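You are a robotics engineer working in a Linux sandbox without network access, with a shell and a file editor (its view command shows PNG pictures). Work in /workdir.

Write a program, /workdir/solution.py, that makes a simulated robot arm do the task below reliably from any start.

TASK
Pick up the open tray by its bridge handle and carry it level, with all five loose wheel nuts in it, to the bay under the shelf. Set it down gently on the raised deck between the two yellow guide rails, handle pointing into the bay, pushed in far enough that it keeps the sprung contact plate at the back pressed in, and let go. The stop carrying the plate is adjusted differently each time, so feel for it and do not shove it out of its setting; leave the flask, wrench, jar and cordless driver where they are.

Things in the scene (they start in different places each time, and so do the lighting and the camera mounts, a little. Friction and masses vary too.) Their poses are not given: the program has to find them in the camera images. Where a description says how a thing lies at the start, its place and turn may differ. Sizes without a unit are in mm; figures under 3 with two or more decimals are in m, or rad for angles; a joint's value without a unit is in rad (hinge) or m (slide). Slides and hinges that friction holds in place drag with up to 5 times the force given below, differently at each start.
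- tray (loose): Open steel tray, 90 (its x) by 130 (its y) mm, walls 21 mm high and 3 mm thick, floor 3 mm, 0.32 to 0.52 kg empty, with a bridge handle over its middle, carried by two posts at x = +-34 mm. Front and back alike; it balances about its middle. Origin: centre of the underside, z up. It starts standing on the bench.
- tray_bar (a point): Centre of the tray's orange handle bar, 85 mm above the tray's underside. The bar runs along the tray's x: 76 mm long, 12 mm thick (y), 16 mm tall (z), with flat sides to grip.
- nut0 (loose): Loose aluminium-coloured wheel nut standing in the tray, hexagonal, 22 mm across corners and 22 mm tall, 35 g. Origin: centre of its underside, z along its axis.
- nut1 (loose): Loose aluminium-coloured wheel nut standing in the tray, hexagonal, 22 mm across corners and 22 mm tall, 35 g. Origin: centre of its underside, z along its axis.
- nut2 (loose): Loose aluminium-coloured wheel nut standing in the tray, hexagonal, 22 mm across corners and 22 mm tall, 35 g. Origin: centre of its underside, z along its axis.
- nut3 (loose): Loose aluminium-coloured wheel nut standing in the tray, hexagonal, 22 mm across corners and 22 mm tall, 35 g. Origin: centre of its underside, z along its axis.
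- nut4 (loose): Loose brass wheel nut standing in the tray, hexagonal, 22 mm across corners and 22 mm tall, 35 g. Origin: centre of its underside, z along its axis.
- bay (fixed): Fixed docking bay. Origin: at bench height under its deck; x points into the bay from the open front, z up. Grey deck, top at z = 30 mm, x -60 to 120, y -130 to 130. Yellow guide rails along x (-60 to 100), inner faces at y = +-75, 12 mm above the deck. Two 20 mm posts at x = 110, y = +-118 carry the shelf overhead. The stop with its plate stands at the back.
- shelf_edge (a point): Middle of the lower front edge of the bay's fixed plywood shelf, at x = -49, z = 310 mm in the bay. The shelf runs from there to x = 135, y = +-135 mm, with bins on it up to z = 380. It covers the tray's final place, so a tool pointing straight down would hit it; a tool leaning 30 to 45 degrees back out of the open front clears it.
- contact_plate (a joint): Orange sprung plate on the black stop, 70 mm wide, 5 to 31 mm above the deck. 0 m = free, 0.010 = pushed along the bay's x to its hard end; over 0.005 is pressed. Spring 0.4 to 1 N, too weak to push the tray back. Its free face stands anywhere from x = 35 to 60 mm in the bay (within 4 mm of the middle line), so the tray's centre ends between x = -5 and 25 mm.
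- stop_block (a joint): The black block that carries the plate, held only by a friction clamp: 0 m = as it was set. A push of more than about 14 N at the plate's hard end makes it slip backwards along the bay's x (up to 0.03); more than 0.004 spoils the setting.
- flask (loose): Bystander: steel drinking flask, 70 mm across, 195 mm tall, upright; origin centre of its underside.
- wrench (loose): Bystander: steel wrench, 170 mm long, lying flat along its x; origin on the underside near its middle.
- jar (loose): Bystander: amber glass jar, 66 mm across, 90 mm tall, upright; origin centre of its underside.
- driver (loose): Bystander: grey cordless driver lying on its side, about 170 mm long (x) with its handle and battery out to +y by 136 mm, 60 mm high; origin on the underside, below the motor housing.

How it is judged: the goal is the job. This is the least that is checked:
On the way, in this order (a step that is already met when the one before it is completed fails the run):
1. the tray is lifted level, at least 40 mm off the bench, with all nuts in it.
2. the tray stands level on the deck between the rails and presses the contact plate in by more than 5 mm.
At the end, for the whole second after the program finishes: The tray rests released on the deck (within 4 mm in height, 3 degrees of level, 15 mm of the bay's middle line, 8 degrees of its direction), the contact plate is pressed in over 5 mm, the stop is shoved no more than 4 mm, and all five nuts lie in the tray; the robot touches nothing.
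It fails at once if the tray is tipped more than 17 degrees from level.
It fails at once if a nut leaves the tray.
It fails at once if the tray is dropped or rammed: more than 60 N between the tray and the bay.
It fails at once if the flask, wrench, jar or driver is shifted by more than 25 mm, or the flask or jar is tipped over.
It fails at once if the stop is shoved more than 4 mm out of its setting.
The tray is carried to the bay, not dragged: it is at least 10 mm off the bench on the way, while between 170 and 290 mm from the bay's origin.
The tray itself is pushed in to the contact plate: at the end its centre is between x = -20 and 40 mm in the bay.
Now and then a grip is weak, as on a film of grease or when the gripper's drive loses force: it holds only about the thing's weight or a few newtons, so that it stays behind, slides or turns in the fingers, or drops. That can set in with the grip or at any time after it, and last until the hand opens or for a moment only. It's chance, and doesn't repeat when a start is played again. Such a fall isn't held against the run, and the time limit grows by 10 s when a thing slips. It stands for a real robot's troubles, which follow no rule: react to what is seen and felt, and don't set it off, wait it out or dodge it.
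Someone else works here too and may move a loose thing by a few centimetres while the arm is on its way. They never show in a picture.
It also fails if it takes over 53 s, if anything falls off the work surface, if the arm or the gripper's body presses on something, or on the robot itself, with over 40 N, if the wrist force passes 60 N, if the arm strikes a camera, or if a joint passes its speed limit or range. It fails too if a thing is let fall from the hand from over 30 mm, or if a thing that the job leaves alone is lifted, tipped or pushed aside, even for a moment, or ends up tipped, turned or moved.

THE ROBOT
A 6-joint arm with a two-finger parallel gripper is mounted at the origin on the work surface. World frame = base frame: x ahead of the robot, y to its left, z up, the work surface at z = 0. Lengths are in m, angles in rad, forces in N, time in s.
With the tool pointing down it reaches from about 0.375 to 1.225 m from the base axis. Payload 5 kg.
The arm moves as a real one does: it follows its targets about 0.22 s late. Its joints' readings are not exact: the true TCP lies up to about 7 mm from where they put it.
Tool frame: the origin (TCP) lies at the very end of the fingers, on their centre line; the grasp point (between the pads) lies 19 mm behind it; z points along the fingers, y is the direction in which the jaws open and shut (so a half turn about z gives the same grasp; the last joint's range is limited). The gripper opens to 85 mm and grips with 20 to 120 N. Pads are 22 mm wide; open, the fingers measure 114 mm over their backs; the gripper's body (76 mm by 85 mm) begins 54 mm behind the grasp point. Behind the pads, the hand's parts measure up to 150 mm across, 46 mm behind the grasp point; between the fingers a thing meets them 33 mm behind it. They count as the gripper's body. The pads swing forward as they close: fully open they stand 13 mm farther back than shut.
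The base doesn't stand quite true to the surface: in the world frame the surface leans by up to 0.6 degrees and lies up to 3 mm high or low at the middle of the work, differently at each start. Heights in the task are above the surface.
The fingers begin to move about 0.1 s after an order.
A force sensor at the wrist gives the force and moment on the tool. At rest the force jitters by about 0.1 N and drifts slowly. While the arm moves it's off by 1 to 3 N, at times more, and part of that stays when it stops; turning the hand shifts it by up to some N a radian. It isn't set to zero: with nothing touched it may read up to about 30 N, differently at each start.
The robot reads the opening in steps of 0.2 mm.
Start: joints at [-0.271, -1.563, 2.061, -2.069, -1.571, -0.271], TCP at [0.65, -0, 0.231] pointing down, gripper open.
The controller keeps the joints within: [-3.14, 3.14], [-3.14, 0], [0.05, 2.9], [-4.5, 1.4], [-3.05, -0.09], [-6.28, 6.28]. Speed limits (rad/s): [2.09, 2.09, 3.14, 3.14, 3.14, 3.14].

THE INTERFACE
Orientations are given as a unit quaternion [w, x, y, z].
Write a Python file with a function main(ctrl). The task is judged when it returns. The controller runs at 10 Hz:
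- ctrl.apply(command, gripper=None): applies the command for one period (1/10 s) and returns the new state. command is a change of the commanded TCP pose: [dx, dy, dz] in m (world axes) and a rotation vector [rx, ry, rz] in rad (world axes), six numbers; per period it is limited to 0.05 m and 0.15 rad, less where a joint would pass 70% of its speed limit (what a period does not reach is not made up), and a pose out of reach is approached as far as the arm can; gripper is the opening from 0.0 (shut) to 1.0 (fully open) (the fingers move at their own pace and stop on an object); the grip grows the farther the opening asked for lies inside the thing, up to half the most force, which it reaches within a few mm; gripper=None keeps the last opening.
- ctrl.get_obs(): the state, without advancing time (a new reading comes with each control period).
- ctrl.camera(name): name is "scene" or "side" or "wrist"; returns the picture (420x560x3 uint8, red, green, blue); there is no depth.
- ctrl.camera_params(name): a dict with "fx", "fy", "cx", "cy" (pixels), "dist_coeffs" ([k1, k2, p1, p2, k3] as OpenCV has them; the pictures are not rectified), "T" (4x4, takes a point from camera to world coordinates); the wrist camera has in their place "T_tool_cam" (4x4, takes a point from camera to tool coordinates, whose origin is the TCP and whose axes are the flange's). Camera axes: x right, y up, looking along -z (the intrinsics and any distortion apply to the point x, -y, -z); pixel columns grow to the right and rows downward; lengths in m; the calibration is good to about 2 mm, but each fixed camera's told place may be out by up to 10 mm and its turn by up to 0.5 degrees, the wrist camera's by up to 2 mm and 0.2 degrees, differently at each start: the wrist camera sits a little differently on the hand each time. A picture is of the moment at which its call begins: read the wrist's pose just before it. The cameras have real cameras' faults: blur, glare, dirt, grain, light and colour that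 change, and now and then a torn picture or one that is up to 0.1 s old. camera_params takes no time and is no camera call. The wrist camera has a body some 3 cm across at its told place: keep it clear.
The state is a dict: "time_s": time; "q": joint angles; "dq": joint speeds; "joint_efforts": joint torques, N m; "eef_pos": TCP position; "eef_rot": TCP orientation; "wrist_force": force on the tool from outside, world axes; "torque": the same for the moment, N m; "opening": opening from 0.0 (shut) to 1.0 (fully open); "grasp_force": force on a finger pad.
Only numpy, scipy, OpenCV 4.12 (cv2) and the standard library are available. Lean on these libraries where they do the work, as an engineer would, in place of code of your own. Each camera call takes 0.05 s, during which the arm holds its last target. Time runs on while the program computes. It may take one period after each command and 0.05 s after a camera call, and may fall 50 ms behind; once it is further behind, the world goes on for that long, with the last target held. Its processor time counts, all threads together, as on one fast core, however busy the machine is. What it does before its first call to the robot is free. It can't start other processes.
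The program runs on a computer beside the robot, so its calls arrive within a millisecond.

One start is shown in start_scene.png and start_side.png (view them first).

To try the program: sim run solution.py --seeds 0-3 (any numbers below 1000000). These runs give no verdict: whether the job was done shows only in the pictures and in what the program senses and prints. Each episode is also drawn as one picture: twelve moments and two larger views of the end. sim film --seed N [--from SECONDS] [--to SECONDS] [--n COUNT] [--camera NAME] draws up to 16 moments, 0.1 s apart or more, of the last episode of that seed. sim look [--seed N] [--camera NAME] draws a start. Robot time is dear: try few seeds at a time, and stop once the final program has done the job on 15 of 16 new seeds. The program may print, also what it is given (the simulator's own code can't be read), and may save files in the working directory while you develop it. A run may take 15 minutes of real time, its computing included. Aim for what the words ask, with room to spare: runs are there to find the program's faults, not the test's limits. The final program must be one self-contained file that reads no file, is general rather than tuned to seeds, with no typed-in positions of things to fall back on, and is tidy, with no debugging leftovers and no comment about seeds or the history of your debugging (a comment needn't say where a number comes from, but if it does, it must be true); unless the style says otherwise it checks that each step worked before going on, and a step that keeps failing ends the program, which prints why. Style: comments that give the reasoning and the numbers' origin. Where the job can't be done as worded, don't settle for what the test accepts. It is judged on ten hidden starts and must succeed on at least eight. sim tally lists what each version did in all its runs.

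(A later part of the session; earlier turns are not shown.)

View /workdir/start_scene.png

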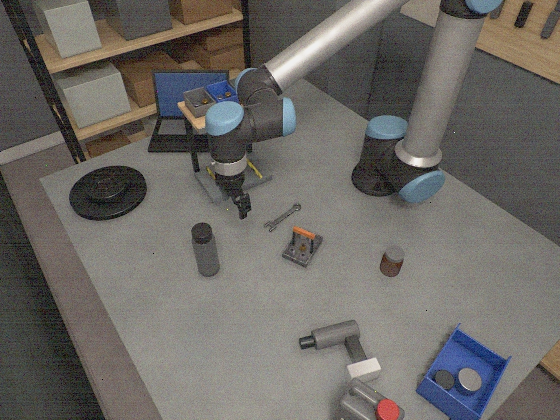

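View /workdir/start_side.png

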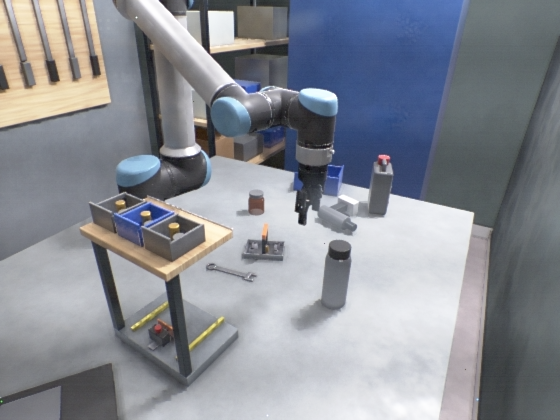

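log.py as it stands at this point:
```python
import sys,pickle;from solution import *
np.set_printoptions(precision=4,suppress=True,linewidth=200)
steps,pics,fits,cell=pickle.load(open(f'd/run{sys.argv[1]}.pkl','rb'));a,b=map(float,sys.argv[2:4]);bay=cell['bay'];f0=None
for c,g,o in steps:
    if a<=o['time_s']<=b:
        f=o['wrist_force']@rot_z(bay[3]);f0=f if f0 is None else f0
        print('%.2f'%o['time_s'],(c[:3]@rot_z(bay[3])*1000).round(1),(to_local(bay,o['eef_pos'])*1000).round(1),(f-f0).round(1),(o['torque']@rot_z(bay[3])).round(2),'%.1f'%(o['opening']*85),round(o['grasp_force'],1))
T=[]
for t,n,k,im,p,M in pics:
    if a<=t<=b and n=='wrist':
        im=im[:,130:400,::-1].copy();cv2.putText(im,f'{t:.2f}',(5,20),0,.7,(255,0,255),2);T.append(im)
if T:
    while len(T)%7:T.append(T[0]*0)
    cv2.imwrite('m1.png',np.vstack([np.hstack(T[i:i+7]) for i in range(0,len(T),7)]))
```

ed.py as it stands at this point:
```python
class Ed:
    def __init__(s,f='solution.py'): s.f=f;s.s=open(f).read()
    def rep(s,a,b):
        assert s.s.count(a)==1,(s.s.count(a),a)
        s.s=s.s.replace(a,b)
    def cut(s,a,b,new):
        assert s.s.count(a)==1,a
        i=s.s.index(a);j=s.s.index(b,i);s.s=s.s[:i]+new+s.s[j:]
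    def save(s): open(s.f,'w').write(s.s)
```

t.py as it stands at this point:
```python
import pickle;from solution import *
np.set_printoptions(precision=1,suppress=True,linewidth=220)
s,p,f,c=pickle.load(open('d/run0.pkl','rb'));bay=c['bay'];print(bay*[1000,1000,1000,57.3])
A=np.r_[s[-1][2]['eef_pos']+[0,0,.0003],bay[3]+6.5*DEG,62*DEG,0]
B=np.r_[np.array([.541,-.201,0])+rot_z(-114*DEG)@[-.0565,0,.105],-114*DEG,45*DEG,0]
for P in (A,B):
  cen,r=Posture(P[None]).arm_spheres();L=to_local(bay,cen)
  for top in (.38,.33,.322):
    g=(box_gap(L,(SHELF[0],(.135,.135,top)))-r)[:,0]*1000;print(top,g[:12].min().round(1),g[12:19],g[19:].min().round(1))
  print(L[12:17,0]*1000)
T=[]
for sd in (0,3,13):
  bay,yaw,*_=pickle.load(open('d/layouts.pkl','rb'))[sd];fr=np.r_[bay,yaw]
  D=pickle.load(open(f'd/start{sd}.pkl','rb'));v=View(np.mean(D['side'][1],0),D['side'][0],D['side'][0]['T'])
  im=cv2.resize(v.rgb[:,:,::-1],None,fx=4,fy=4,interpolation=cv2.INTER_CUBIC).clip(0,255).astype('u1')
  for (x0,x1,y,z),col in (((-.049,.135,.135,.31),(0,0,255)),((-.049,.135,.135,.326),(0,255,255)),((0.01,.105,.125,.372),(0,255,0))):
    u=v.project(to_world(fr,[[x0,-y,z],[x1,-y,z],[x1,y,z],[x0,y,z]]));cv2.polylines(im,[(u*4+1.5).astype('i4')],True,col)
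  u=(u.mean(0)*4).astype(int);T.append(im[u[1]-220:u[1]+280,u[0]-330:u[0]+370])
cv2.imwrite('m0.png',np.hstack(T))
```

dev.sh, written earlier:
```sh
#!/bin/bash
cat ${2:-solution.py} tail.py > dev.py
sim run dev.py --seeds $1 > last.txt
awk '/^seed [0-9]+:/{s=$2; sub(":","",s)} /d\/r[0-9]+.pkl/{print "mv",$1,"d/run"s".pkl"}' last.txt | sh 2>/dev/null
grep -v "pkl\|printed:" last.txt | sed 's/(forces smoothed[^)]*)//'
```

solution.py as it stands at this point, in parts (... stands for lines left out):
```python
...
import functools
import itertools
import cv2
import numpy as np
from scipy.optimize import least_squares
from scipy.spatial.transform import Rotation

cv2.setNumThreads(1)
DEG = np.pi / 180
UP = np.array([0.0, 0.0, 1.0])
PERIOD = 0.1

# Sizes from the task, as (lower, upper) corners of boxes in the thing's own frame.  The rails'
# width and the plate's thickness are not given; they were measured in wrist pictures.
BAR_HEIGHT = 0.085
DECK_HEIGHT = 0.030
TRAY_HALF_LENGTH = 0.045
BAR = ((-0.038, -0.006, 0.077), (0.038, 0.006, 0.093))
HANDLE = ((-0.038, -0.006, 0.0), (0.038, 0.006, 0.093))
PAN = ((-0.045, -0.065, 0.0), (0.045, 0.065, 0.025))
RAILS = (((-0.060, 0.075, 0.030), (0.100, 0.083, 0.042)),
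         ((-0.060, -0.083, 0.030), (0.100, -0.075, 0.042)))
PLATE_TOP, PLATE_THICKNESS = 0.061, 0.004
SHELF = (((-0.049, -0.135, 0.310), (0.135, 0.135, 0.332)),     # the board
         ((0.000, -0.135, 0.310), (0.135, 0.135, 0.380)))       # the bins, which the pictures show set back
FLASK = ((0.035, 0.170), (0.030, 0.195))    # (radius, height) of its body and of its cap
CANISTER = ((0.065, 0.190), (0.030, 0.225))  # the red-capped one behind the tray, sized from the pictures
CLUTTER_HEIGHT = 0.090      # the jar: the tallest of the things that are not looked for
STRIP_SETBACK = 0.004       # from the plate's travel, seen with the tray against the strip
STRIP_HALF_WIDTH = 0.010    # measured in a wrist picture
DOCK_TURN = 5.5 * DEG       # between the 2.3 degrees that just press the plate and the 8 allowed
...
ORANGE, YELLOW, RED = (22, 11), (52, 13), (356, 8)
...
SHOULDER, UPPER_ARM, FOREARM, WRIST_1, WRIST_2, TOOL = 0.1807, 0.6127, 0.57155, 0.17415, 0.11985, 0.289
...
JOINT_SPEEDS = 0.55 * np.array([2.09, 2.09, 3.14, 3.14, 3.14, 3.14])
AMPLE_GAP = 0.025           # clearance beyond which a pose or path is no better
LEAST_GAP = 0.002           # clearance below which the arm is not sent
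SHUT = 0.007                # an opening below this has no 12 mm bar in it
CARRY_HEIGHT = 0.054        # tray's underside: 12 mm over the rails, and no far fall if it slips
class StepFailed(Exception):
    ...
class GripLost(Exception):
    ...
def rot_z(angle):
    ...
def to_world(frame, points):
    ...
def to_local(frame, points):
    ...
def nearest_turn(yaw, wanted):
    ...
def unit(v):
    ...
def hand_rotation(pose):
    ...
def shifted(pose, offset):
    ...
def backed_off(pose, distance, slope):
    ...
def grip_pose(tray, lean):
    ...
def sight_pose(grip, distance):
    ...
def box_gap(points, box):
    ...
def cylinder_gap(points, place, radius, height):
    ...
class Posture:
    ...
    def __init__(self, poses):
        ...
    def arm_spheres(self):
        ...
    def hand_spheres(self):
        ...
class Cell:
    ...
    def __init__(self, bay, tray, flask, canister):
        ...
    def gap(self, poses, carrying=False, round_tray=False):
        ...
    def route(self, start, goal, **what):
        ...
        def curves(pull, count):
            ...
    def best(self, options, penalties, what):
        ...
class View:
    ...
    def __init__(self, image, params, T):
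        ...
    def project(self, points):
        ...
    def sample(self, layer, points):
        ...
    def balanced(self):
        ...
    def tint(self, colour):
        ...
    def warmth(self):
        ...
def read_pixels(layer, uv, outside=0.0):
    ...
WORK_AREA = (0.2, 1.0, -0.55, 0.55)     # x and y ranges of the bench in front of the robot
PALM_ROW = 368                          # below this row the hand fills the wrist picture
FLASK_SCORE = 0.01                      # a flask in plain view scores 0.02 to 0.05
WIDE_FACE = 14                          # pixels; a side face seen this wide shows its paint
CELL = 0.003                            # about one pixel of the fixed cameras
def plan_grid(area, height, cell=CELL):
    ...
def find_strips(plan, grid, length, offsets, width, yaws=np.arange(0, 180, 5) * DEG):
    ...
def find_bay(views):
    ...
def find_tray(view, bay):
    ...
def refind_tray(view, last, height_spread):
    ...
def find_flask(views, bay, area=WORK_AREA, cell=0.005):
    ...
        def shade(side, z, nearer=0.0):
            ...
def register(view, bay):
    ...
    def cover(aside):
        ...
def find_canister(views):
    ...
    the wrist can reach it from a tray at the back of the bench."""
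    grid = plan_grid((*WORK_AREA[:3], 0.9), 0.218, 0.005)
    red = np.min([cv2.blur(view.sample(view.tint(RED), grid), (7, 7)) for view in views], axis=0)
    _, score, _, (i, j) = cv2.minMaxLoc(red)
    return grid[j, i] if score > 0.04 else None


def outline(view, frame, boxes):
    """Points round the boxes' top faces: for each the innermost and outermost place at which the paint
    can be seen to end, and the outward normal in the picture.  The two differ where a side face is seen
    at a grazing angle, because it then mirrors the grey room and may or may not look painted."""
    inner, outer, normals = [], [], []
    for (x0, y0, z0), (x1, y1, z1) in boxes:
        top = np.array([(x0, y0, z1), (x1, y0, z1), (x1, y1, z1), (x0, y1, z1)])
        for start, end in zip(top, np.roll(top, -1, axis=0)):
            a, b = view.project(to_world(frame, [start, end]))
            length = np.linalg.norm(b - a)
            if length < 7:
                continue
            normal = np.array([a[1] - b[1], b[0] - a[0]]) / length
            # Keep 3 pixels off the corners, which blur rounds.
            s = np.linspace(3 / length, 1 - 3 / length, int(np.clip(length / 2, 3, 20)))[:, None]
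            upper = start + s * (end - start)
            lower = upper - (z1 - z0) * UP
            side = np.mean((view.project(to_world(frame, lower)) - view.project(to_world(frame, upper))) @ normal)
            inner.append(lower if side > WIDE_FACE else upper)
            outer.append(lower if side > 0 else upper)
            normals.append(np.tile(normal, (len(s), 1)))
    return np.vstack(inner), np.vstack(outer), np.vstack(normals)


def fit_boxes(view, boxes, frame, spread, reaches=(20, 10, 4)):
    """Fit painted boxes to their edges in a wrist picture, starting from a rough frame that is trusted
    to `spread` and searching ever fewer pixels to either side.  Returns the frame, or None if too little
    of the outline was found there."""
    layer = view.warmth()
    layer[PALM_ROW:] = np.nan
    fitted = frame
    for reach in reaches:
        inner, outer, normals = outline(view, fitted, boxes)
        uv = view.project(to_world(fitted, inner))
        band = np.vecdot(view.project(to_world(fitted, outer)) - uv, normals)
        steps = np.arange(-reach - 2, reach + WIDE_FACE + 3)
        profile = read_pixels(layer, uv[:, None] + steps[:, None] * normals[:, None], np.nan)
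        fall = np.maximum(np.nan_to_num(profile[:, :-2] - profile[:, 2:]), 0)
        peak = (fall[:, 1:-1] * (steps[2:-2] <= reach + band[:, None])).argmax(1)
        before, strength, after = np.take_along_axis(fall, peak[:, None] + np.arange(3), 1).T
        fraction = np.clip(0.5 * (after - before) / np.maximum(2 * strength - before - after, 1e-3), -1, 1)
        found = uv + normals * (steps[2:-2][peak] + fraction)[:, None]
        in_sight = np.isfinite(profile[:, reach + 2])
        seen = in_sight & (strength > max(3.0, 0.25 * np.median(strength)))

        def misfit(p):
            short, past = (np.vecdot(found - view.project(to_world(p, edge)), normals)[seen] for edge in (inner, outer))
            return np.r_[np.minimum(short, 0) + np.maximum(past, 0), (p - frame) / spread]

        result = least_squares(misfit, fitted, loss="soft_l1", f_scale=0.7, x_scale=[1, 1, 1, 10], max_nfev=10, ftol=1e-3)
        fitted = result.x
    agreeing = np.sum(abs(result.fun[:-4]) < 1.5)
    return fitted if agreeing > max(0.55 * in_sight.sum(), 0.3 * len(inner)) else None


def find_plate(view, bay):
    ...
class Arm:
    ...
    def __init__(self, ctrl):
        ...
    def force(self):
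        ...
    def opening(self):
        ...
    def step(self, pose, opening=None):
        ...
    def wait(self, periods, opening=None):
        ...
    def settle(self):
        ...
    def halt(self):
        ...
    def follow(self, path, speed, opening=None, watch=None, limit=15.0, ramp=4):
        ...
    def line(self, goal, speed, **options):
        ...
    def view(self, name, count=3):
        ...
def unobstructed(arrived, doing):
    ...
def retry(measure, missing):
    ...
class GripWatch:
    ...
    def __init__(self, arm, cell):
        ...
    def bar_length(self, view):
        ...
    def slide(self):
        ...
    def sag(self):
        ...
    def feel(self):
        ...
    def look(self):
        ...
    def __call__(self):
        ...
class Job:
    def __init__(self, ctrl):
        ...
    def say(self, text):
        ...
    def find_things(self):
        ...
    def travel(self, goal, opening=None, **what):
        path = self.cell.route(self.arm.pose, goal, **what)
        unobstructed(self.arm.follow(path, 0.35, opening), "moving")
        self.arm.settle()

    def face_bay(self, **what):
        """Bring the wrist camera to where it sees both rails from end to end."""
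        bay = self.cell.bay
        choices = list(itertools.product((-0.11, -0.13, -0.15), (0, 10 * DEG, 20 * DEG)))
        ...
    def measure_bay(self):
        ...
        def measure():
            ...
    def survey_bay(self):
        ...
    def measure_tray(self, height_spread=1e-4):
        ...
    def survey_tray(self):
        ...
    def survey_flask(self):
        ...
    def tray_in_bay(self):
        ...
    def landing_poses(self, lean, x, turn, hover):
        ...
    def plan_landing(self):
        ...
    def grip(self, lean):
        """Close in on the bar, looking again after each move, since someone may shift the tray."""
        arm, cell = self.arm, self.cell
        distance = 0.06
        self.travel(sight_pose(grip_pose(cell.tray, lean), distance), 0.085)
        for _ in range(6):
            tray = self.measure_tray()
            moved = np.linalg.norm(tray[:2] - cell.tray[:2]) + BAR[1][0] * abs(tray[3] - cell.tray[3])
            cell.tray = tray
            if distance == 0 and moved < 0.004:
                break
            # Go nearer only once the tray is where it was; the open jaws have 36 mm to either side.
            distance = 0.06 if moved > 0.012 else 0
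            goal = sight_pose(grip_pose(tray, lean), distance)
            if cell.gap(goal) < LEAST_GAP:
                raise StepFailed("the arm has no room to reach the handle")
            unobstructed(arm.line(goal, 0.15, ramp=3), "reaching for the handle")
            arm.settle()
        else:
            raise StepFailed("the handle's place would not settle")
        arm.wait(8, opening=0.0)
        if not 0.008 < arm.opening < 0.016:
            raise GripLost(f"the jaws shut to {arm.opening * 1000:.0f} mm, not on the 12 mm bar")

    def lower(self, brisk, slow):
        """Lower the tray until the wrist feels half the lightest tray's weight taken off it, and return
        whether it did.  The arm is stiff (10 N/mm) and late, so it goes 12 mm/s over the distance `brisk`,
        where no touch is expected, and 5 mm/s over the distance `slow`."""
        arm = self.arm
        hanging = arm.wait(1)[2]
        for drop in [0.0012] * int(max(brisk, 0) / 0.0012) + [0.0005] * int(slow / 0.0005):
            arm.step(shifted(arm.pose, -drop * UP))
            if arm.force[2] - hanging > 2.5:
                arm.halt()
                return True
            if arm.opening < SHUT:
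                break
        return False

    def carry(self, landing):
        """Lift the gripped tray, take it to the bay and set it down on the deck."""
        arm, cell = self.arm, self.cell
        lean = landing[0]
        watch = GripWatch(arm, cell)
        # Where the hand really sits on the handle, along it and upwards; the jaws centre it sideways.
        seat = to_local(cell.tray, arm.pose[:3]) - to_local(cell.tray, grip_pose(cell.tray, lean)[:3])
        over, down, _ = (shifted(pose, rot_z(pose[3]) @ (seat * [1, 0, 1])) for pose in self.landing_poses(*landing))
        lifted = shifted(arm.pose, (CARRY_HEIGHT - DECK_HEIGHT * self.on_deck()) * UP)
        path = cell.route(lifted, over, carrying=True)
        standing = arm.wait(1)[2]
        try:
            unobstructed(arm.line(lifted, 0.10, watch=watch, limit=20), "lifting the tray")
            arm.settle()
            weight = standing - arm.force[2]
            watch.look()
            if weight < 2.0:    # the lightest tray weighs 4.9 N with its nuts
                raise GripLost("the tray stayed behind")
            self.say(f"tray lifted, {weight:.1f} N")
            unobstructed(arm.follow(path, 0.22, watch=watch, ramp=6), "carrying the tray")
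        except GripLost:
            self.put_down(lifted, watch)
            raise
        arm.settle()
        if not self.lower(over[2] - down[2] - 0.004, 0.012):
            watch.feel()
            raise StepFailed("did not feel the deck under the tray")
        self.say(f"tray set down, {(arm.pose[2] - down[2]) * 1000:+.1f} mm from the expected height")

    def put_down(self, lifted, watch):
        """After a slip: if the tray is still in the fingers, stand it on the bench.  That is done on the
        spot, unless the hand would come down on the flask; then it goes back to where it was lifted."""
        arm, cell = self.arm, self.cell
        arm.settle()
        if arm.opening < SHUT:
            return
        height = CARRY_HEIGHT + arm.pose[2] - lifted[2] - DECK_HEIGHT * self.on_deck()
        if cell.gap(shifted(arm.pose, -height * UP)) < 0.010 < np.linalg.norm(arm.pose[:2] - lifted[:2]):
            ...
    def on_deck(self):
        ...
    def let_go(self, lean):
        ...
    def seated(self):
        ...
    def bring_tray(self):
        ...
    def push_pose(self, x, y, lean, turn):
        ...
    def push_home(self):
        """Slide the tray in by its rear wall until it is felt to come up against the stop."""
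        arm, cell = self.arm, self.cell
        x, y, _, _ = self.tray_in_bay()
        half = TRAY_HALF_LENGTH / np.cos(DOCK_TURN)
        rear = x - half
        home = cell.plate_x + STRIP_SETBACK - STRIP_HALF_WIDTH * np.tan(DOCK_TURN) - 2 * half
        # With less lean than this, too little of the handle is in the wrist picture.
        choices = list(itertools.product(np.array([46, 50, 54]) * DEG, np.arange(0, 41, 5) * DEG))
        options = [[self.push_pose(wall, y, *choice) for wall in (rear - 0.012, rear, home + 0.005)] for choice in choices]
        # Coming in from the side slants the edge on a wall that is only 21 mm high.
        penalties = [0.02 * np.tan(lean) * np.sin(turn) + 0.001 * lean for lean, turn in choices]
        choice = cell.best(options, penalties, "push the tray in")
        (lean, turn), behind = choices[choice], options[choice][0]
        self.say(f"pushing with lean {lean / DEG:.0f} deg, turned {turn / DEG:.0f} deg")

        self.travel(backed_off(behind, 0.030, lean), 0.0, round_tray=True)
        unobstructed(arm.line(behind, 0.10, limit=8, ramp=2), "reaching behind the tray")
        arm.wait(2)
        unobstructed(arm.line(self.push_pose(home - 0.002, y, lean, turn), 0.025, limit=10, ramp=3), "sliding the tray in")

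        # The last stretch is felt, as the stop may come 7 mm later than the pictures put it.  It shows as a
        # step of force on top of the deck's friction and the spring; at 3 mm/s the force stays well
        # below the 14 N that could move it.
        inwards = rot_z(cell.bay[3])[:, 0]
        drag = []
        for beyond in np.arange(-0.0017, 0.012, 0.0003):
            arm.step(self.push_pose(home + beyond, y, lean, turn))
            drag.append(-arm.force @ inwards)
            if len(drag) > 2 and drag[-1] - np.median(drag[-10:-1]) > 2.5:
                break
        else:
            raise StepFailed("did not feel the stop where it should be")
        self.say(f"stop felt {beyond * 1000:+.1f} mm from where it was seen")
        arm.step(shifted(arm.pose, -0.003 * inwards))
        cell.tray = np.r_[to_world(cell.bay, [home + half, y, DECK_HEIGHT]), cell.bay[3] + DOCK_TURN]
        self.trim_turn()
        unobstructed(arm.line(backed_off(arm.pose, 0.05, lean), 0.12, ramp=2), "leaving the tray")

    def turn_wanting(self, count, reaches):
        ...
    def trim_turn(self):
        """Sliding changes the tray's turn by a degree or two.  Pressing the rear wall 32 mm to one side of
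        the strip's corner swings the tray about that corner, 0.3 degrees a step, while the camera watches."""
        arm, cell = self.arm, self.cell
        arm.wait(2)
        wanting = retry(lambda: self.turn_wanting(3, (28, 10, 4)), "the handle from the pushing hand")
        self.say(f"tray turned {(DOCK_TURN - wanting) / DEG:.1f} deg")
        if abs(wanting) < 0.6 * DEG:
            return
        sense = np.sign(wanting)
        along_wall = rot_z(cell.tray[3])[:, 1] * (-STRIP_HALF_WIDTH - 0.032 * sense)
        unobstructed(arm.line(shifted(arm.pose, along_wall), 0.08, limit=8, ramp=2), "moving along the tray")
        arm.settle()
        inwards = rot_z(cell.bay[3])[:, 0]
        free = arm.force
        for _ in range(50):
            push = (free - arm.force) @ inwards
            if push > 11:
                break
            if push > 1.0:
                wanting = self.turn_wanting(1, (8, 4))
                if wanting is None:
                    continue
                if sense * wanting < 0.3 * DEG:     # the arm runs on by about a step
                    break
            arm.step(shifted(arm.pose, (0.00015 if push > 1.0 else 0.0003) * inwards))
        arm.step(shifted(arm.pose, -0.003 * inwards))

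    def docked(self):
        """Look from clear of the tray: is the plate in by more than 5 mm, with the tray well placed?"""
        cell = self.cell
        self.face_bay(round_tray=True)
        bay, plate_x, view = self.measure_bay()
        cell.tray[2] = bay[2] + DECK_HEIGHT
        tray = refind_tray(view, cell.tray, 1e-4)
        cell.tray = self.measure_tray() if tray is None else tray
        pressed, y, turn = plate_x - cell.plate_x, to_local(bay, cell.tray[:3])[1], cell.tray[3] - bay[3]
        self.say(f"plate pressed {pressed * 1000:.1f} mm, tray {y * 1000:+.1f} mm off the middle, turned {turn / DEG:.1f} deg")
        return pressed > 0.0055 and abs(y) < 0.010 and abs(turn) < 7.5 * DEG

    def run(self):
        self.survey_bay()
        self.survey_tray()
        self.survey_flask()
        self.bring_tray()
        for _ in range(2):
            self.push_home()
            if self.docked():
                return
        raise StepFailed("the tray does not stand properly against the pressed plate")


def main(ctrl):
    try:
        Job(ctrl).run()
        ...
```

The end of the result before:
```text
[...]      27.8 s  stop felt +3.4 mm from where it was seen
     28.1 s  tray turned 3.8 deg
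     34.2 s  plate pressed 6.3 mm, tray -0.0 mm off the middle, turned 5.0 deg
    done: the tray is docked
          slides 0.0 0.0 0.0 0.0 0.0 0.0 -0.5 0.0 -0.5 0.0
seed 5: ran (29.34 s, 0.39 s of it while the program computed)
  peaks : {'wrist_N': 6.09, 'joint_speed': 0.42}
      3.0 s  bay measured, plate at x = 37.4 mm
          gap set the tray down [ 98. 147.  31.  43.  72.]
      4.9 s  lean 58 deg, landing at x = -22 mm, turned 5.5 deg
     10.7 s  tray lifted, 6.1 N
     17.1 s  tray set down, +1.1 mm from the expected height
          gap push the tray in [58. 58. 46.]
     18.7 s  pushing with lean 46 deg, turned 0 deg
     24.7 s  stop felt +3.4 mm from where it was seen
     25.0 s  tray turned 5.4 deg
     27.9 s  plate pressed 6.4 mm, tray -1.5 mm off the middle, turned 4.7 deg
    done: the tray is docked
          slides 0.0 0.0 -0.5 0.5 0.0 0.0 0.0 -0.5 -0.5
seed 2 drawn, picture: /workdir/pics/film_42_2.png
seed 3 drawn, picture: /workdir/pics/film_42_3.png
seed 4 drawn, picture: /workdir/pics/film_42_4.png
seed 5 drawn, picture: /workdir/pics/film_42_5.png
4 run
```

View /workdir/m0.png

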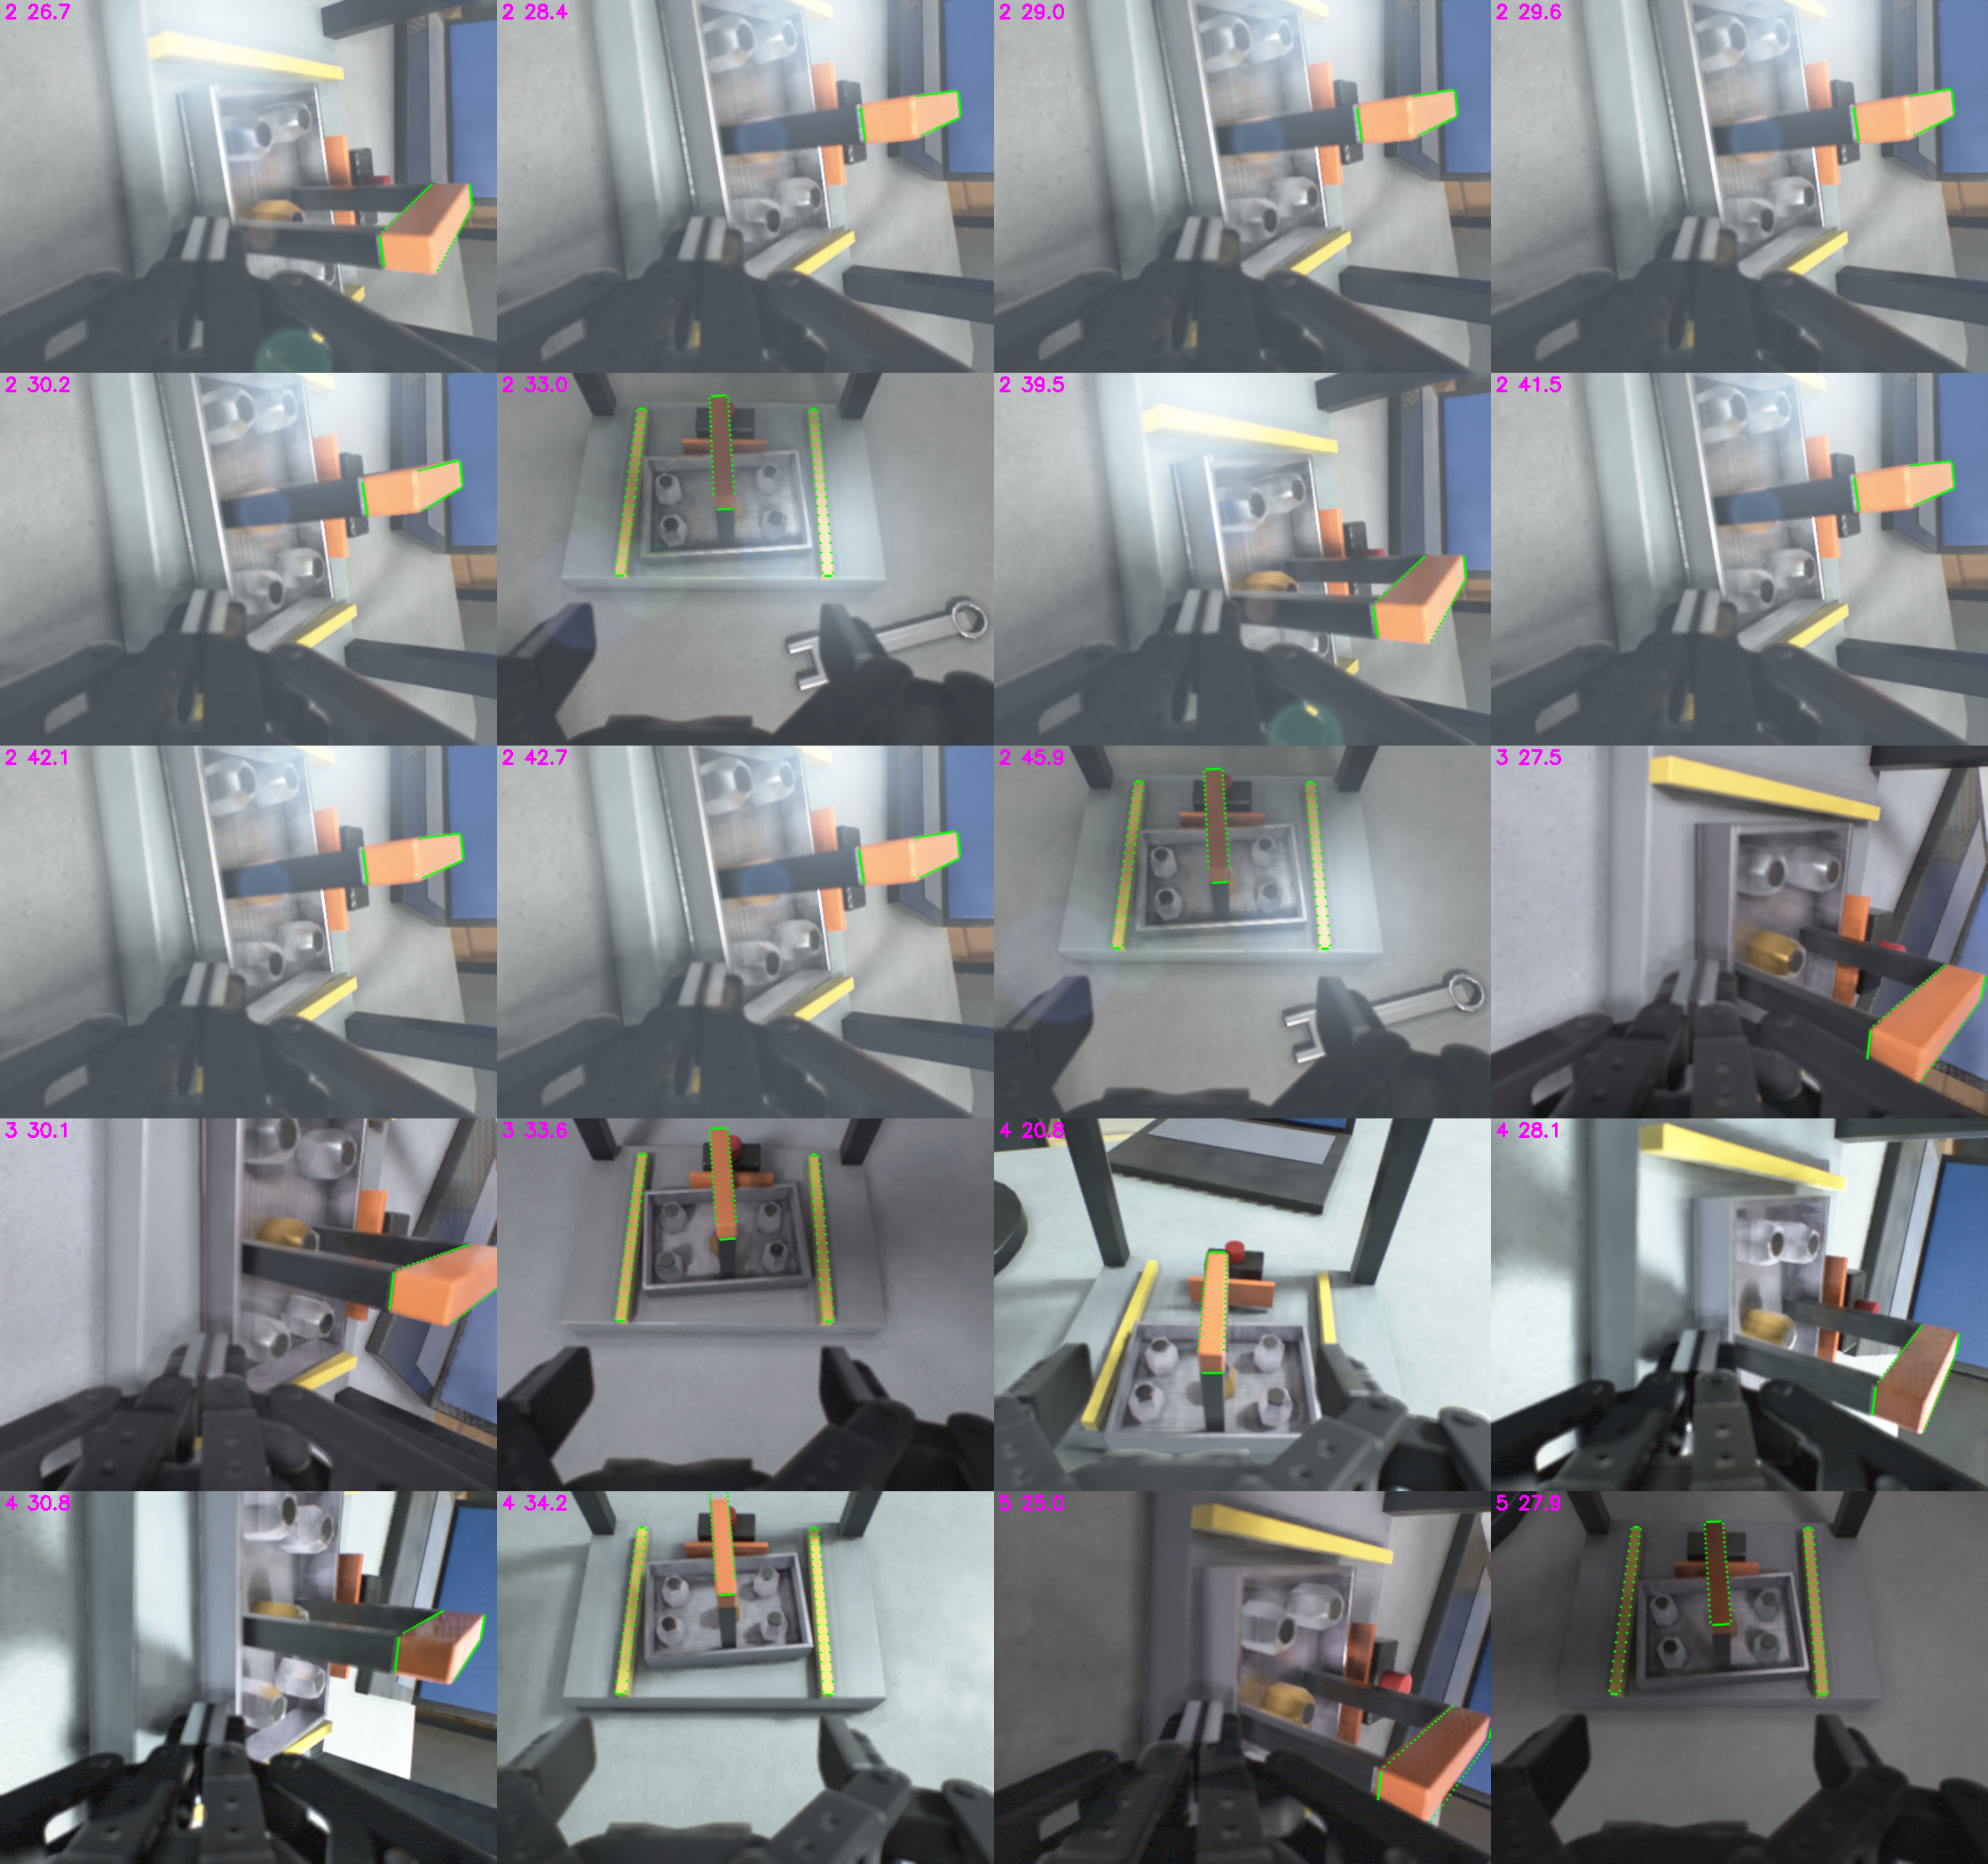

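```bash
cd /workdir; python3 log.py 2 26 31.2 | cut -c1-100; cat > fl.py <<'E'
import sys,pickle;from solution import *
for sd in sys.argv[2:]:
    s,p,f,c=pickle.load(open(f'd/run{sd}.pkl','rb'));b=c['bay'];print('seed',sd)
    for x in f:
        if x[0]>float(sys.argv[1]) and len(x[3])==1: print(round(x[0],2),None if x[-1] is None else ((to_local(b,x[-1][:3])*1000).round(1),float(round((x[-1][3]-b[3])/DEG,2))))
E
python3 fl.py 18 2 3 4 | head -80
```

```text
26.09 [ 0.3 -0.   0. ] [-43.7   0.4  42.9] [0. 0. 0.] [-0.44  2.18  0.14] -0.0 0.7
26.19 [0.3 0.  0. ] [-43.4   0.4  42.9] [-0.3  0.1 -0.3] [-0.43  2.18  0.13] -0.0 0.7
26.29 [ 0.3 -0.   0. ] [-43.2   0.4  42.9] [-2.  -0.1 -0.4] [-0.43  2.5   0.26] -0.0 1.5
26.39 [ 0.3 -0.   0. ] [-42.9   0.4  42.9] [-4.2  0.1 -0.3] [-0.41  2.82  0.38] -0.0 2.7
26.49 [-3.  0.  0.] [-42.8   0.5  42.9] [-5.6 -0.1 -0.1] [-0.39  3.03  0.48] -0.0 3.5
26.59 [0. 0. 0.] [-43.5   0.4  42.9] [0.2 0.1 0. ] [-0.41  2.03  0.11] -0.0 0.5
26.69 [0. 0. 0.] [-44.3   0.4  43. ] [ 1.1 -0.2  0.8] [-0.41  1.71  0.03] -0.0 0.0
26.94 [ 0.3 -3.5  0. ] [-45.    0.4  43. ] [ 1.4 -0.2  0.6] [-0.38  1.71  0.05] -0.0 0.0
27.04 [ 0.5 -7.   0. ] [-45.   -0.9  43. ] [ 1.  -0.   0.7] [-0.36  1.7   0.06] -0.0 0.0
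27.14 [ 0.5 -7.   0. ] [-44.7  -4.5  43. ] [ 0.9 -0.   0.2] [-0.39  1.71  0.05] -0.0 0.0
27.24 [ 0.5 -7.   0. ] [-44.3  -9.9  43. ] [ 1.   0.1 -0.3] [-0.38  1.71  0.05] -0.0 0.0
27.34 [ 0.5 -7.   0. ] [-43.8 -16.3  43. ] [ 1.1 -0.4  0.7] [-0.4   1.7   0.03] -0.0 0.0
27.44 [ 0.5 -7.   0. ] [-43.3 -23.   43. ] [ 1.4 -0.5  0.3] [-0.42  1.72  0.03] -0.0 0.0
27.54 [ 0.3 -3.5  0. ] [-42.8 -29.8  43. ] [ 1.1 -0.3  0.6] [-0.41  1.71  0.  ] -0.0 0.0
27.64 [0. 0. 0.] [-42.3 -35.5  43. ] [ 1.2 -0.4  0.5] [-0.44  1.72 -0.01] -0.0 0.0
27.74 [0. 0. 0.] [-42.1 -38.8  43. ] [ 0.6 -0.4  1.1] [-0.41  1.7  -0.  ] -0.0 0.0
27.84 [0. 0. 0.] [-41.9 -40.4  43. ] [ 1.3 -0.6  0.5] [-0.4   1.72 -0.01] -0.0 0.0
27.94 [0. 0. 0.] [-41.9 -41.   43. ] [ 1.1 -0.3  0.7] [-0.4   1.69  0.01] -0.0 0.0
28.04 [ 0.3 -0.   0. ] [-41.9 -41.3  43. ] [1.3 0.  0.7] [-0.39  1.72  0.01] -0.0 0.0
28.14 [ 0.3 -0.   0. ] [-41.7 -41.4  43. ] [ 1.1 -0.2  0.9] [-0.39  1.71  0.03] -0.0 0.0
28.24 [ 0.3 -0.   0. ] [-41.5 -41.4  43. ] [ 1.  -0.1  0.8] [-0.4   1.7   0.02] -0.0 0.0
28.34 [ 0.3 -0.   0. ] [-41.3 -41.5  43. ] [1.2 0.  1. ] [-0.41  1.71  0.03] -0.0 0.0
28.44 [ 0.3 -0.   0. ] [-41.  -41.4  43. ] [-0.2 -0.2  0.7] [-0.39  1.88  0.09] -0.0 0.6
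28.59 [0.1 0.  0. ] [-40.6 -41.5  43. ] [-0.2 -0.6  0.9] [-0.46  1.9   0.  ] -0.0 0.7
28.74 [0.1 0.  0. ] [-40.4 -41.5  43. ] [-0.6 -0.4  1.3] [-0.47  1.9   0.  ] -0.0 0.7
28.89 [0.1 0.  0. ] [-40.2 -41.5  43. ] [-0.5 -0.4  0.9] [-0.47  1.89 -0.  ] -0.0 0.7
29.04 [0.1 0.  0. ] [-40.  -41.5  43. ] [-0.3 -0.6  1.2] [-0.48  1.9  -0.01] -0.0 0.8
29.19 [0.1 0.  0. ] [-39.9 -41.5  43. ] [-0.8 -0.7  1.2] [-0.5   1.96 -0.01] -0.0 1.0
29.34 [0.1 0.  0. ] [-39.8 -41.5  43. ] [-1.7 -0.9  1.4] [-0.53  2.04 -0.02] -0.0 1.4
29.49 [0.1 0.  0. ] [-39.7 -41.5  43. ] [-2.8 -1.2  1.6] [-0.57  2.13 -0.03] -0.0 1.9
29.64 [0.1 0.  0. ] [-39.5 -41.5  43. ] [-3.5 -1.7  2. ] [-0.59  2.2  -0.09] -0.0 2.3
29.79 [0.1 0.  0. ] [-39.4 -41.5  43. ] [-4.1 -2.1  2.2] [-0.65  2.27 -0.13] -0.0 2.7
29.94 [0.1 0.  0. ] [-39.2 -41.5  42.9] [-4.5 -2.5  2.3] [-0.67  2.3  -0.14] -0.0 2.9
30.09 [0.1 0.  0. ] [-39.1 -41.5  42.9] [-4.9 -2.6  2.5] [-0.67  2.34 -0.14] -0.0 3.2
30.24 [0.1 0.  0. ] [-39.  -41.5  42.9] [-5.4 -2.4  2.7] [-0.7   2.38 -0.14] -0.0 3.4
30.39 [-3.  0.  0.] [-39.  -41.5  42.9] [-5.2 -2.4  2.6] [-0.68  2.3  -0.16] -0.0 3.2
30.49 [-3.9 -1.1  2.9] [-39.8 -41.5  43. ] [ 1.6 -0.1  0.6] [-0.4   1.73  0.03] -0.0 0.0
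30.59 [-7.8 -2.2  5.9] [-42.2 -41.9  44.1] [1.5 0.1 0.1] [-0.39  1.71  0.03] -0.0 0.0
30.69 [-7.8 -2.2  5.9] [-46.7 -43.   47. ] [ 1.9 -0.8  0.5] [-0.4   1.71  0.02] -0.0 0.0
30.79 [-7.8 -2.2  5.9] [-53.  -44.6  51.6] [ 1.6 -0.3  0.3] [-0.4   1.72  0.03] -0.0 0.0
30.89 [-7.8 -2.2  5.9] [-60.2 -46.5  56.9] [ 1.7 -0.3  0.4] [-0.39  1.71  0.01] -0.0 0.0
30.99 [-3.9 -1.1  2.9] [-67.7 -48.5  62.5] [ 1.5 -0.1  0.7] [-0.39  1.72  0.02] -0.0 0.0
31.09 [-0.6  1.1  2. ] [-74.  -50.2  67.4] [ 1.2 -0.6  0.9] [-0.4   1.73  0.01] -0.0 0.0
31.19 [-1.2  2.2  3.9] [-78.  -50.9  70.9] [ 1.4 -0.5  0.6] [-0.41  1.72 -0.  ] 13.2 0.0
seed 2
18.69 (array([-38.3,  -0.5,  29.9]), 5.23)
26.84 (array([ 8.9, -5.4, 29.6]), 4.42)
28.49 (array([ 8.4, -4.7, 30.3]), 3.78)
28.64 (array([ 8.7, -4.7, 30.3]), 3.93)
28.79 (array([ 8.9, -4.6, 30.3]), 4.01)
28.94 (array([ 9. , -4.6, 30.3]), 4.09)
29.09 (array([ 9.2, -4.5, 30.2]), 4.14)
29.24 (array([ 9.3, -4.5, 30.3]), 4.16)
29.39 (array([ 9.1, -4.5, 30.3]), 4.18)
29.54 (array([ 9.3, -4.5, 30.2]), 4.22)
29.69 (array([ 9.3, -4.4, 30.3]), 4.32)
29.84 (array([ 9.3, -4.4, 30.3]), 4.52)
29.99 (array([ 9.5, -4.4, 30.2]), 4.75)
30.14 (array([10.1, -4.4, 30. ]), 5.1)
30.29 (array([10.3, -4.3, 29.9]), 5.43)
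33.14 (array([ 1.4, -0.3, 29.9]), 3.95)
39.69 (array([ 8.9, -4.3, 29.6]), 4.22)
41.44 (array([ 8.7, -3.7, 30.3]), 3.62)
41.59 (array([ 9. , -3.6, 30.3]), 3.73)
41.74 (array([ 9.2, -3.6, 30.3]), 3.8)
41.89 (array([ 9.2, -3.5, 30.3]), 3.84)
42.04 (array([ 9.3, -3.5, 30.3]), 3.88)
42.19 (array([ 9.3, -3.5, 30.3]), 3.92)
42.34 (array([ 9.3, -3.4, 30.3]), 3.99)
42.49 (array([ 9.2, -3.3, 30.3]), 4.23)
42.64 (array([ 9. , -3.1, 30.3]), 4.43)
42.79 (array([ 9.1, -3. , 30.3]), 4.61)
42.94 (array([ 9. , -2.8, 30.3]), 4.87)
43.09 (array([ 9.1, -2.7, 30.3]), 5.12)
43.24 (array([ 9.5, -2.8, 29.9]), 5.46)
46.09 (array([ 1. ,  1.1, 29.9]), 4.14)
seed 3
19.76 (array([-21.8,  -0.6,  29.9]), 5.75)
27.61 (array([17.4, -4. , 28.9]), 4.54)
29.86 (array([16.3, -3.2, 29.8]), 4.62)
30.01 (array([16.3, -3.1, 29.8]), 4.73)
30.16 (array([16.2, -3.1, 29.9]), 4.79)
30.31 (array([16.3, -3.1, 29.9]), 4.84)
30.46 (array([16.3, -3.1, 29.9]), 4.88)
30.61 (array([16.3, -3.2, 30.3]), 4.91)
33.76 (array([12.2, -0.8, 30.2]), 5.1)
seed 4
20.99 (array([-21.5,  -0.5,  30. ]), 5.85)
28.24 (array([17.6, -2.6, 30. ]), 3.83)
30.59 (array([17.9, -2.3, 30.4]), 4.63)
30.74 (array([17.9, -2.2, 30.4]), 4.79)
30.89 (array([17.8, -2.3, 30.4]), 4.85)
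31.04 (array([17.9, -2.2, 30.4]), 4.92)
31.19 (array([18.1, -2.2, 30.4]), 4.98)
31.34 (array([18. , -2.2, 30. ]), 4.94)
34.39 (array([25.,  0., 30.]), 5.0)
```

```bash
cd /workdir; python3 - <<'E'
from ed import Ed
e=Ed()
e.cut('def outline(','def fit_boxes','''def outline(view, frame, boxes):
    """Points round the boxes' outlines: for each the innermost and outermost place at which the paint can
    be seen to end, and the outward normal in the picture.  The two differ where a side face is seen at a
    grazing angle, because it then mirrors the grey room and may or may not look painted."""
    inner, outer, normals = [], [], []

    def add(start, end, inner_drop, outer_drop):
        a, b = view.project(to_world(frame, [start, end]))
        length = np.linalg.norm(b - a)
        if length > 7:      # keep 3 pixels off the corners, which blur rounds
            points = start + np.linspace(3 / length, 1 - 3 / length, int(np.clip(length / 2, 3, 20)))[:, None] * (end - start)
            inner.append(points - inner_drop)
            outer.append(points - outer_drop)
            normals.append(np.tile([a[1] - b[1], b[0] - a[0]], (len(points), 1)) / length)

    for (x0, y0, z0), (x1, y1, z1) in boxes:
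        top, drop = np.array([(x0, y0, z1), (x1, y0, z1), (x1, y1, z1), (x0, y1, z1)]), (z1 - z0) * UP
        upper, lower = view.project(to_world(frame, [top, top - drop]))
        along, down = unit(np.roll(upper, -1, axis=0) - upper), lower - upper
        down = (down + np.roll(down, -1, axis=0)) / 2
        widths = along[:, 0] * down[:, 1] - along[:, 1] * down[:, 0]    # of the side faces; negative if hidden
        for i, width in enumerate(widths):
            start, end = top[i], top[(i + 1) % 4]
            add(start, end, drop * (width > WIDE_FACE), drop * (width > 0))
            if width > WIDE_FACE and widths[i - 1] < 1:
                add(start, start - drop, 0, 0)
            if width > WIDE_FACE and widths[(i + 1) % 4] < 1:
                add(end - drop, end, 0, 0)
    return np.vstack(inner), np.vstack(outer), np.vstack(normals)


''')
e.rep('''        arm.wait(2)
        unobstructed(arm.line(self.push_pose(home - 0.002''','''        arm.settle()
        # Turning the hand shifts it by a few mm against the earlier pictures, so centre it on the handle anew.
        if self.turn_wanting() is not None:
            y += np.clip(self.tray_in_bay()[1] - y, -0.006, 0.006)
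            arm.step(self.push_pose(rear - 0.012, y, lean, turn))
        unobstructed(arm.line(self.push_pose(home - 0.002''')
e.cut('''        arm.step(shifted(arm.pose, -0.003 * inwards))
        cell.tray = np.r_''','    def docked','''        arm.halt()
        cell.tray[:3] += inwards * (home + beyond + half - self.tray_in_bay()[0])
        self.trim_turn(inwards)
        # Let go at 1 mm/s: on a slippery deck the spring would otherwise throw the tray back, beyond
        # the place at which friction holds it.
        for _ in range(18):
            arm.step(shifted(arm.pose, -0.0001 * inwards))
        unobstructed(arm.line(backed_off(arm.pose, 0.05, lean), 0.12, ramp=3), "leaving the tray")

    def turn_wanting(self, count=3, reaches=(32, 16, 8, 4)):
        """How far the tray is short of the docking turn, seen from the pushing hand, or None."""
        self.cell.tray[2] = self.cell.bay[2] + DECK_HEIGHT
        tray = fit_boxes(self.arm.view("wrist", count), [BAR], self.cell.tray, (0.01, 0.01, 0.002, 0.05), reaches)
        if tray is None:
            return None
        self.cell.tray = tray
        return DOCK_TURN - self.tray_in_bay()[3]

    def trim_turn(self, inwards):
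        """Sliding can change the tray's turn by a degree or two.  Pressing the rear wall 32 mm to one side of
        the strip's corner swings the tray about that corner, 0.3 degrees a step, while the camera watches.
        The strip takes that force, not the stop."""
        arm, cell = self.arm, self.cell
        wanting = self.turn_wanting()
        if wanting is None or abs(wanting) < 0.8 * DEG:
            return
        self.say(f"trimming the tray's turn by {wanting / DEG:+.1f} deg")
        sense = np.sign(wanting)
        arm.step(shifted(arm.pose, -0.003 * inwards))
        along_wall = rot_z(cell.tray[3])[:, 1] * (-STRIP_HALF_WIDTH - 0.032 * sense)
        unobstructed(arm.line(shifted(arm.pose, along_wall), 0.08, ramp=2), "moving along the tray")
        arm.settle()
        free = arm.force
        # The gap just made, 1.5 mm of give in the arm, and the swing itself.
        limit = arm.pose[:3] @ inwards + 0.003 + 0.0015 + 0.032 * abs(wanting)
        while arm.pose[:3] @ inwards < limit and (push := (free - arm.force) @ inwards) < 10:
            touching = push > 1.0
            wanting = self.turn_wanting(1, (8, 4)) if touching else None
            if wanting is not None and sense * wanting < 0.3 * DEG:     # the arm runs on by about a step
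                break
            arm.step(shifted(arm.pose, (0.00015 if touching else 0.0003) * inwards))
        arm.halt()

''')
e.rep('return pressed > 0.0055 and','return pressed > 0.0052 and')
e.cut('        for _ in range(2):\n            self.push_home','\n\ndef main','''        self.push_home()
        if self.docked():
            return
        if self.arm.obs["time_s"] < TIME_LIMIT - 15:    # a second push and look take up to 15 s
            self.push_home()
            if self.docked():
                return
        raise StepFailed("the tray does not stand properly against the pressed plate")
''')
e.rep('PERIOD = 0.1\n','PERIOD = 0.1\nTIME_LIMIT = 53.0\n')
e.save()
E
cat > t.py <<'E'
import pickle;from solution import *
for sd in (2,3,4,5):
    s,p,f,c=pickle.load(open(f'd/run{sd}.pkl','rb'));b=c['bay']
    L=[x for x in f if x[0]>20 and len(x[3])==1 and x[6]==((28,10,4),) and x[5][2]==.003]
    for t,k,_,bx,fr,sp,a,r in L:
        v=View(*p[k][3:]);q=fit_boxes(v,bx,fr+np.r_[rot_z(b[3])[:,0]*.005,0],(0.01, 0.01, 0.002, 0.05),(32,16,8,4))
        print(sd,[None if z is None else ((to_local(b,z[:3])*1000).round(1),round((z[3]-b[3])/DEG,1)) for z in (r,q)])
E
python3 t.py; ./dev.sh 2,6,7,8 | grep -v "flask\|gap look"
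```

```text
2 [(array([ 8.9, -5.4, 29.6]), np.float64(4.4)), (array([ 9. , -5.6, 29.5]), np.float64(4.5))]
2 [(array([ 8.9, -4.3, 29.6]), np.float64(4.2)), (array([ 9.1, -4.6, 29.5]), np.float64(4.2))]
3 [(array([17.4, -4. , 28.9]), np.float64(4.5)), (array([17.9, -3.5, 28.9]), np.float64(3.5))]
4 [(array([17.6, -2.6, 30. ]), np.float64(3.8)), (array([17.3, -2.3, 30. ]), np.float64(4.1))]
5 [(array([ 1.4, -2.8, 30. ]), np.float64(5.4)), (array([ 2. , -2.6, 28.7]), np.float64(4.2))]
seed 2: ran (34.88 s, 0.33 s of it while the program computed)
  peaks : {'wrist_N': 7.96, 'joint_speed': 0.52}
      3.1 s  bay measured, plate at x = 43.2 mm
          gap set the tray down [65. 81. 24. 25. 56.]
      5.0 s  lean 66 deg, landing at x = -32 mm, turned 5.5 deg
     13.6 s  tray lifted, 6.3 N
     19.1 s  tray set down, +2.7 mm from the expected height
          gap push the tray in [54. 47. 30.]
     20.7 s  pushing with lean 54 deg, turned 10 deg
     28.7 s  stop felt +6.7 mm from where it was seen
     33.4 s  plate pressed 5.3 mm, tray -1.1 mm off the middle, turned 4.1 deg
    done: the tray is docked
          slides 0.0 0.0 0.0 0.0 -0.5 0.0 -0.5 -0.5
seed 6: ran (34.66 s, 0.46 s of it while the program computed)
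  peaks : {'wrist_N': 8.21, 'joint_speed': 0.43}
      3.0 s  bay measured, plate at x = 52.4 mm
          gap set the tray down [101. 130.  25.  37.  58.]
      4.9 s  lean 58 deg, landing at x = -22 mm, turned 5.5 deg
     12.1 s  tray lifted, 8.1 N
     18.5 s  tray set down, +0.0 mm from the expected height
          gap push the tray in [24. 30. 33.]
     20.1 s  pushing with lean 46 deg, turned 0 deg
     28.3 s  stop felt +6.4 mm from where it was seen
     33.2 s  plate pressed 6.9 mm, tray -0.9 mm off the middle, turned 5.3 deg
    done: the tray is docked
          slides 0.0 0.5 0.5 0.0 0.5 0.0 0.5 -1.0
seed 7: ran (37.09 s, 0.44 s of it while the program computed)
  peaks : {'wrist_N': 6.38, 'joint_speed': 0.53}
      3.1 s  bay measured, plate at x = 55.9 mm
          gap set the tray down [123. 177.  16.  14.  15.]
      5.2 s  lean 52 deg, landing at x = -42 mm, turned 5.5 deg
     11.1 s  tray lifted, 7.5 N
     17.7 s  tray set down, +0.6 mm from the expected height
          gap push the tray in [25. 33. 29.]
     19.3 s  pushing with lean 46 deg, turned 35 deg
     28.0 s  stop felt +6.4 mm from where it was seen
     28.1 s  trimming the tray's turn by -1.3 deg
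     35.6 s  plate pressed 6.5 mm, tray +0.6 mm off the middle, turned 5.4 deg
    done: the tray is docked
          slides 0.5 0.0 0.5 0.0 0.5 0.0 0.0 0.5 0.0
seed 8: ran (35.05 s, 0.5 s of it while the program computed)
  peaks : {'wrist_N': 7.96, 'joint_speed': 0.41}
      3.0 s  bay measured, plate at x = 38.0 mm
          gap set the tray down [ 95. 117.  25.  26.  41.]
      4.9 s  lean 50 deg, landing at x = -22 mm, turned 5.5 deg
     11.1 s  tray lifted, 6.9 N
     16.9 s  tray set down, +1.6 mm from the expected height
          gap push the tray in [27. 25. 22.]
     18.4 s  pushing with lean 54 deg, turned 0 deg
     25.6 s  stop felt +4.9 mm from where it was seen
     25.8 s  trimming the tray's turn by +1.2 deg
     33.5 s  plate pressed 6.4 mm, tray -0.2 mm off the middle, turned 4.5 deg
    done: the tray is docked
          slides 0.0 0.0 0.0 0.0 0.0 0.0 0.5
seed 2 drawn, picture: /workdir/pics/film_46_2.png
seed 6 drawn, picture: /workdir/pics/film_46_6.png
seed 7 drawn, picture: /workdir/pics/film_46_7.png
seed 8 drawn, picture: /workdir/pics/film_46_8.png
4 run
```

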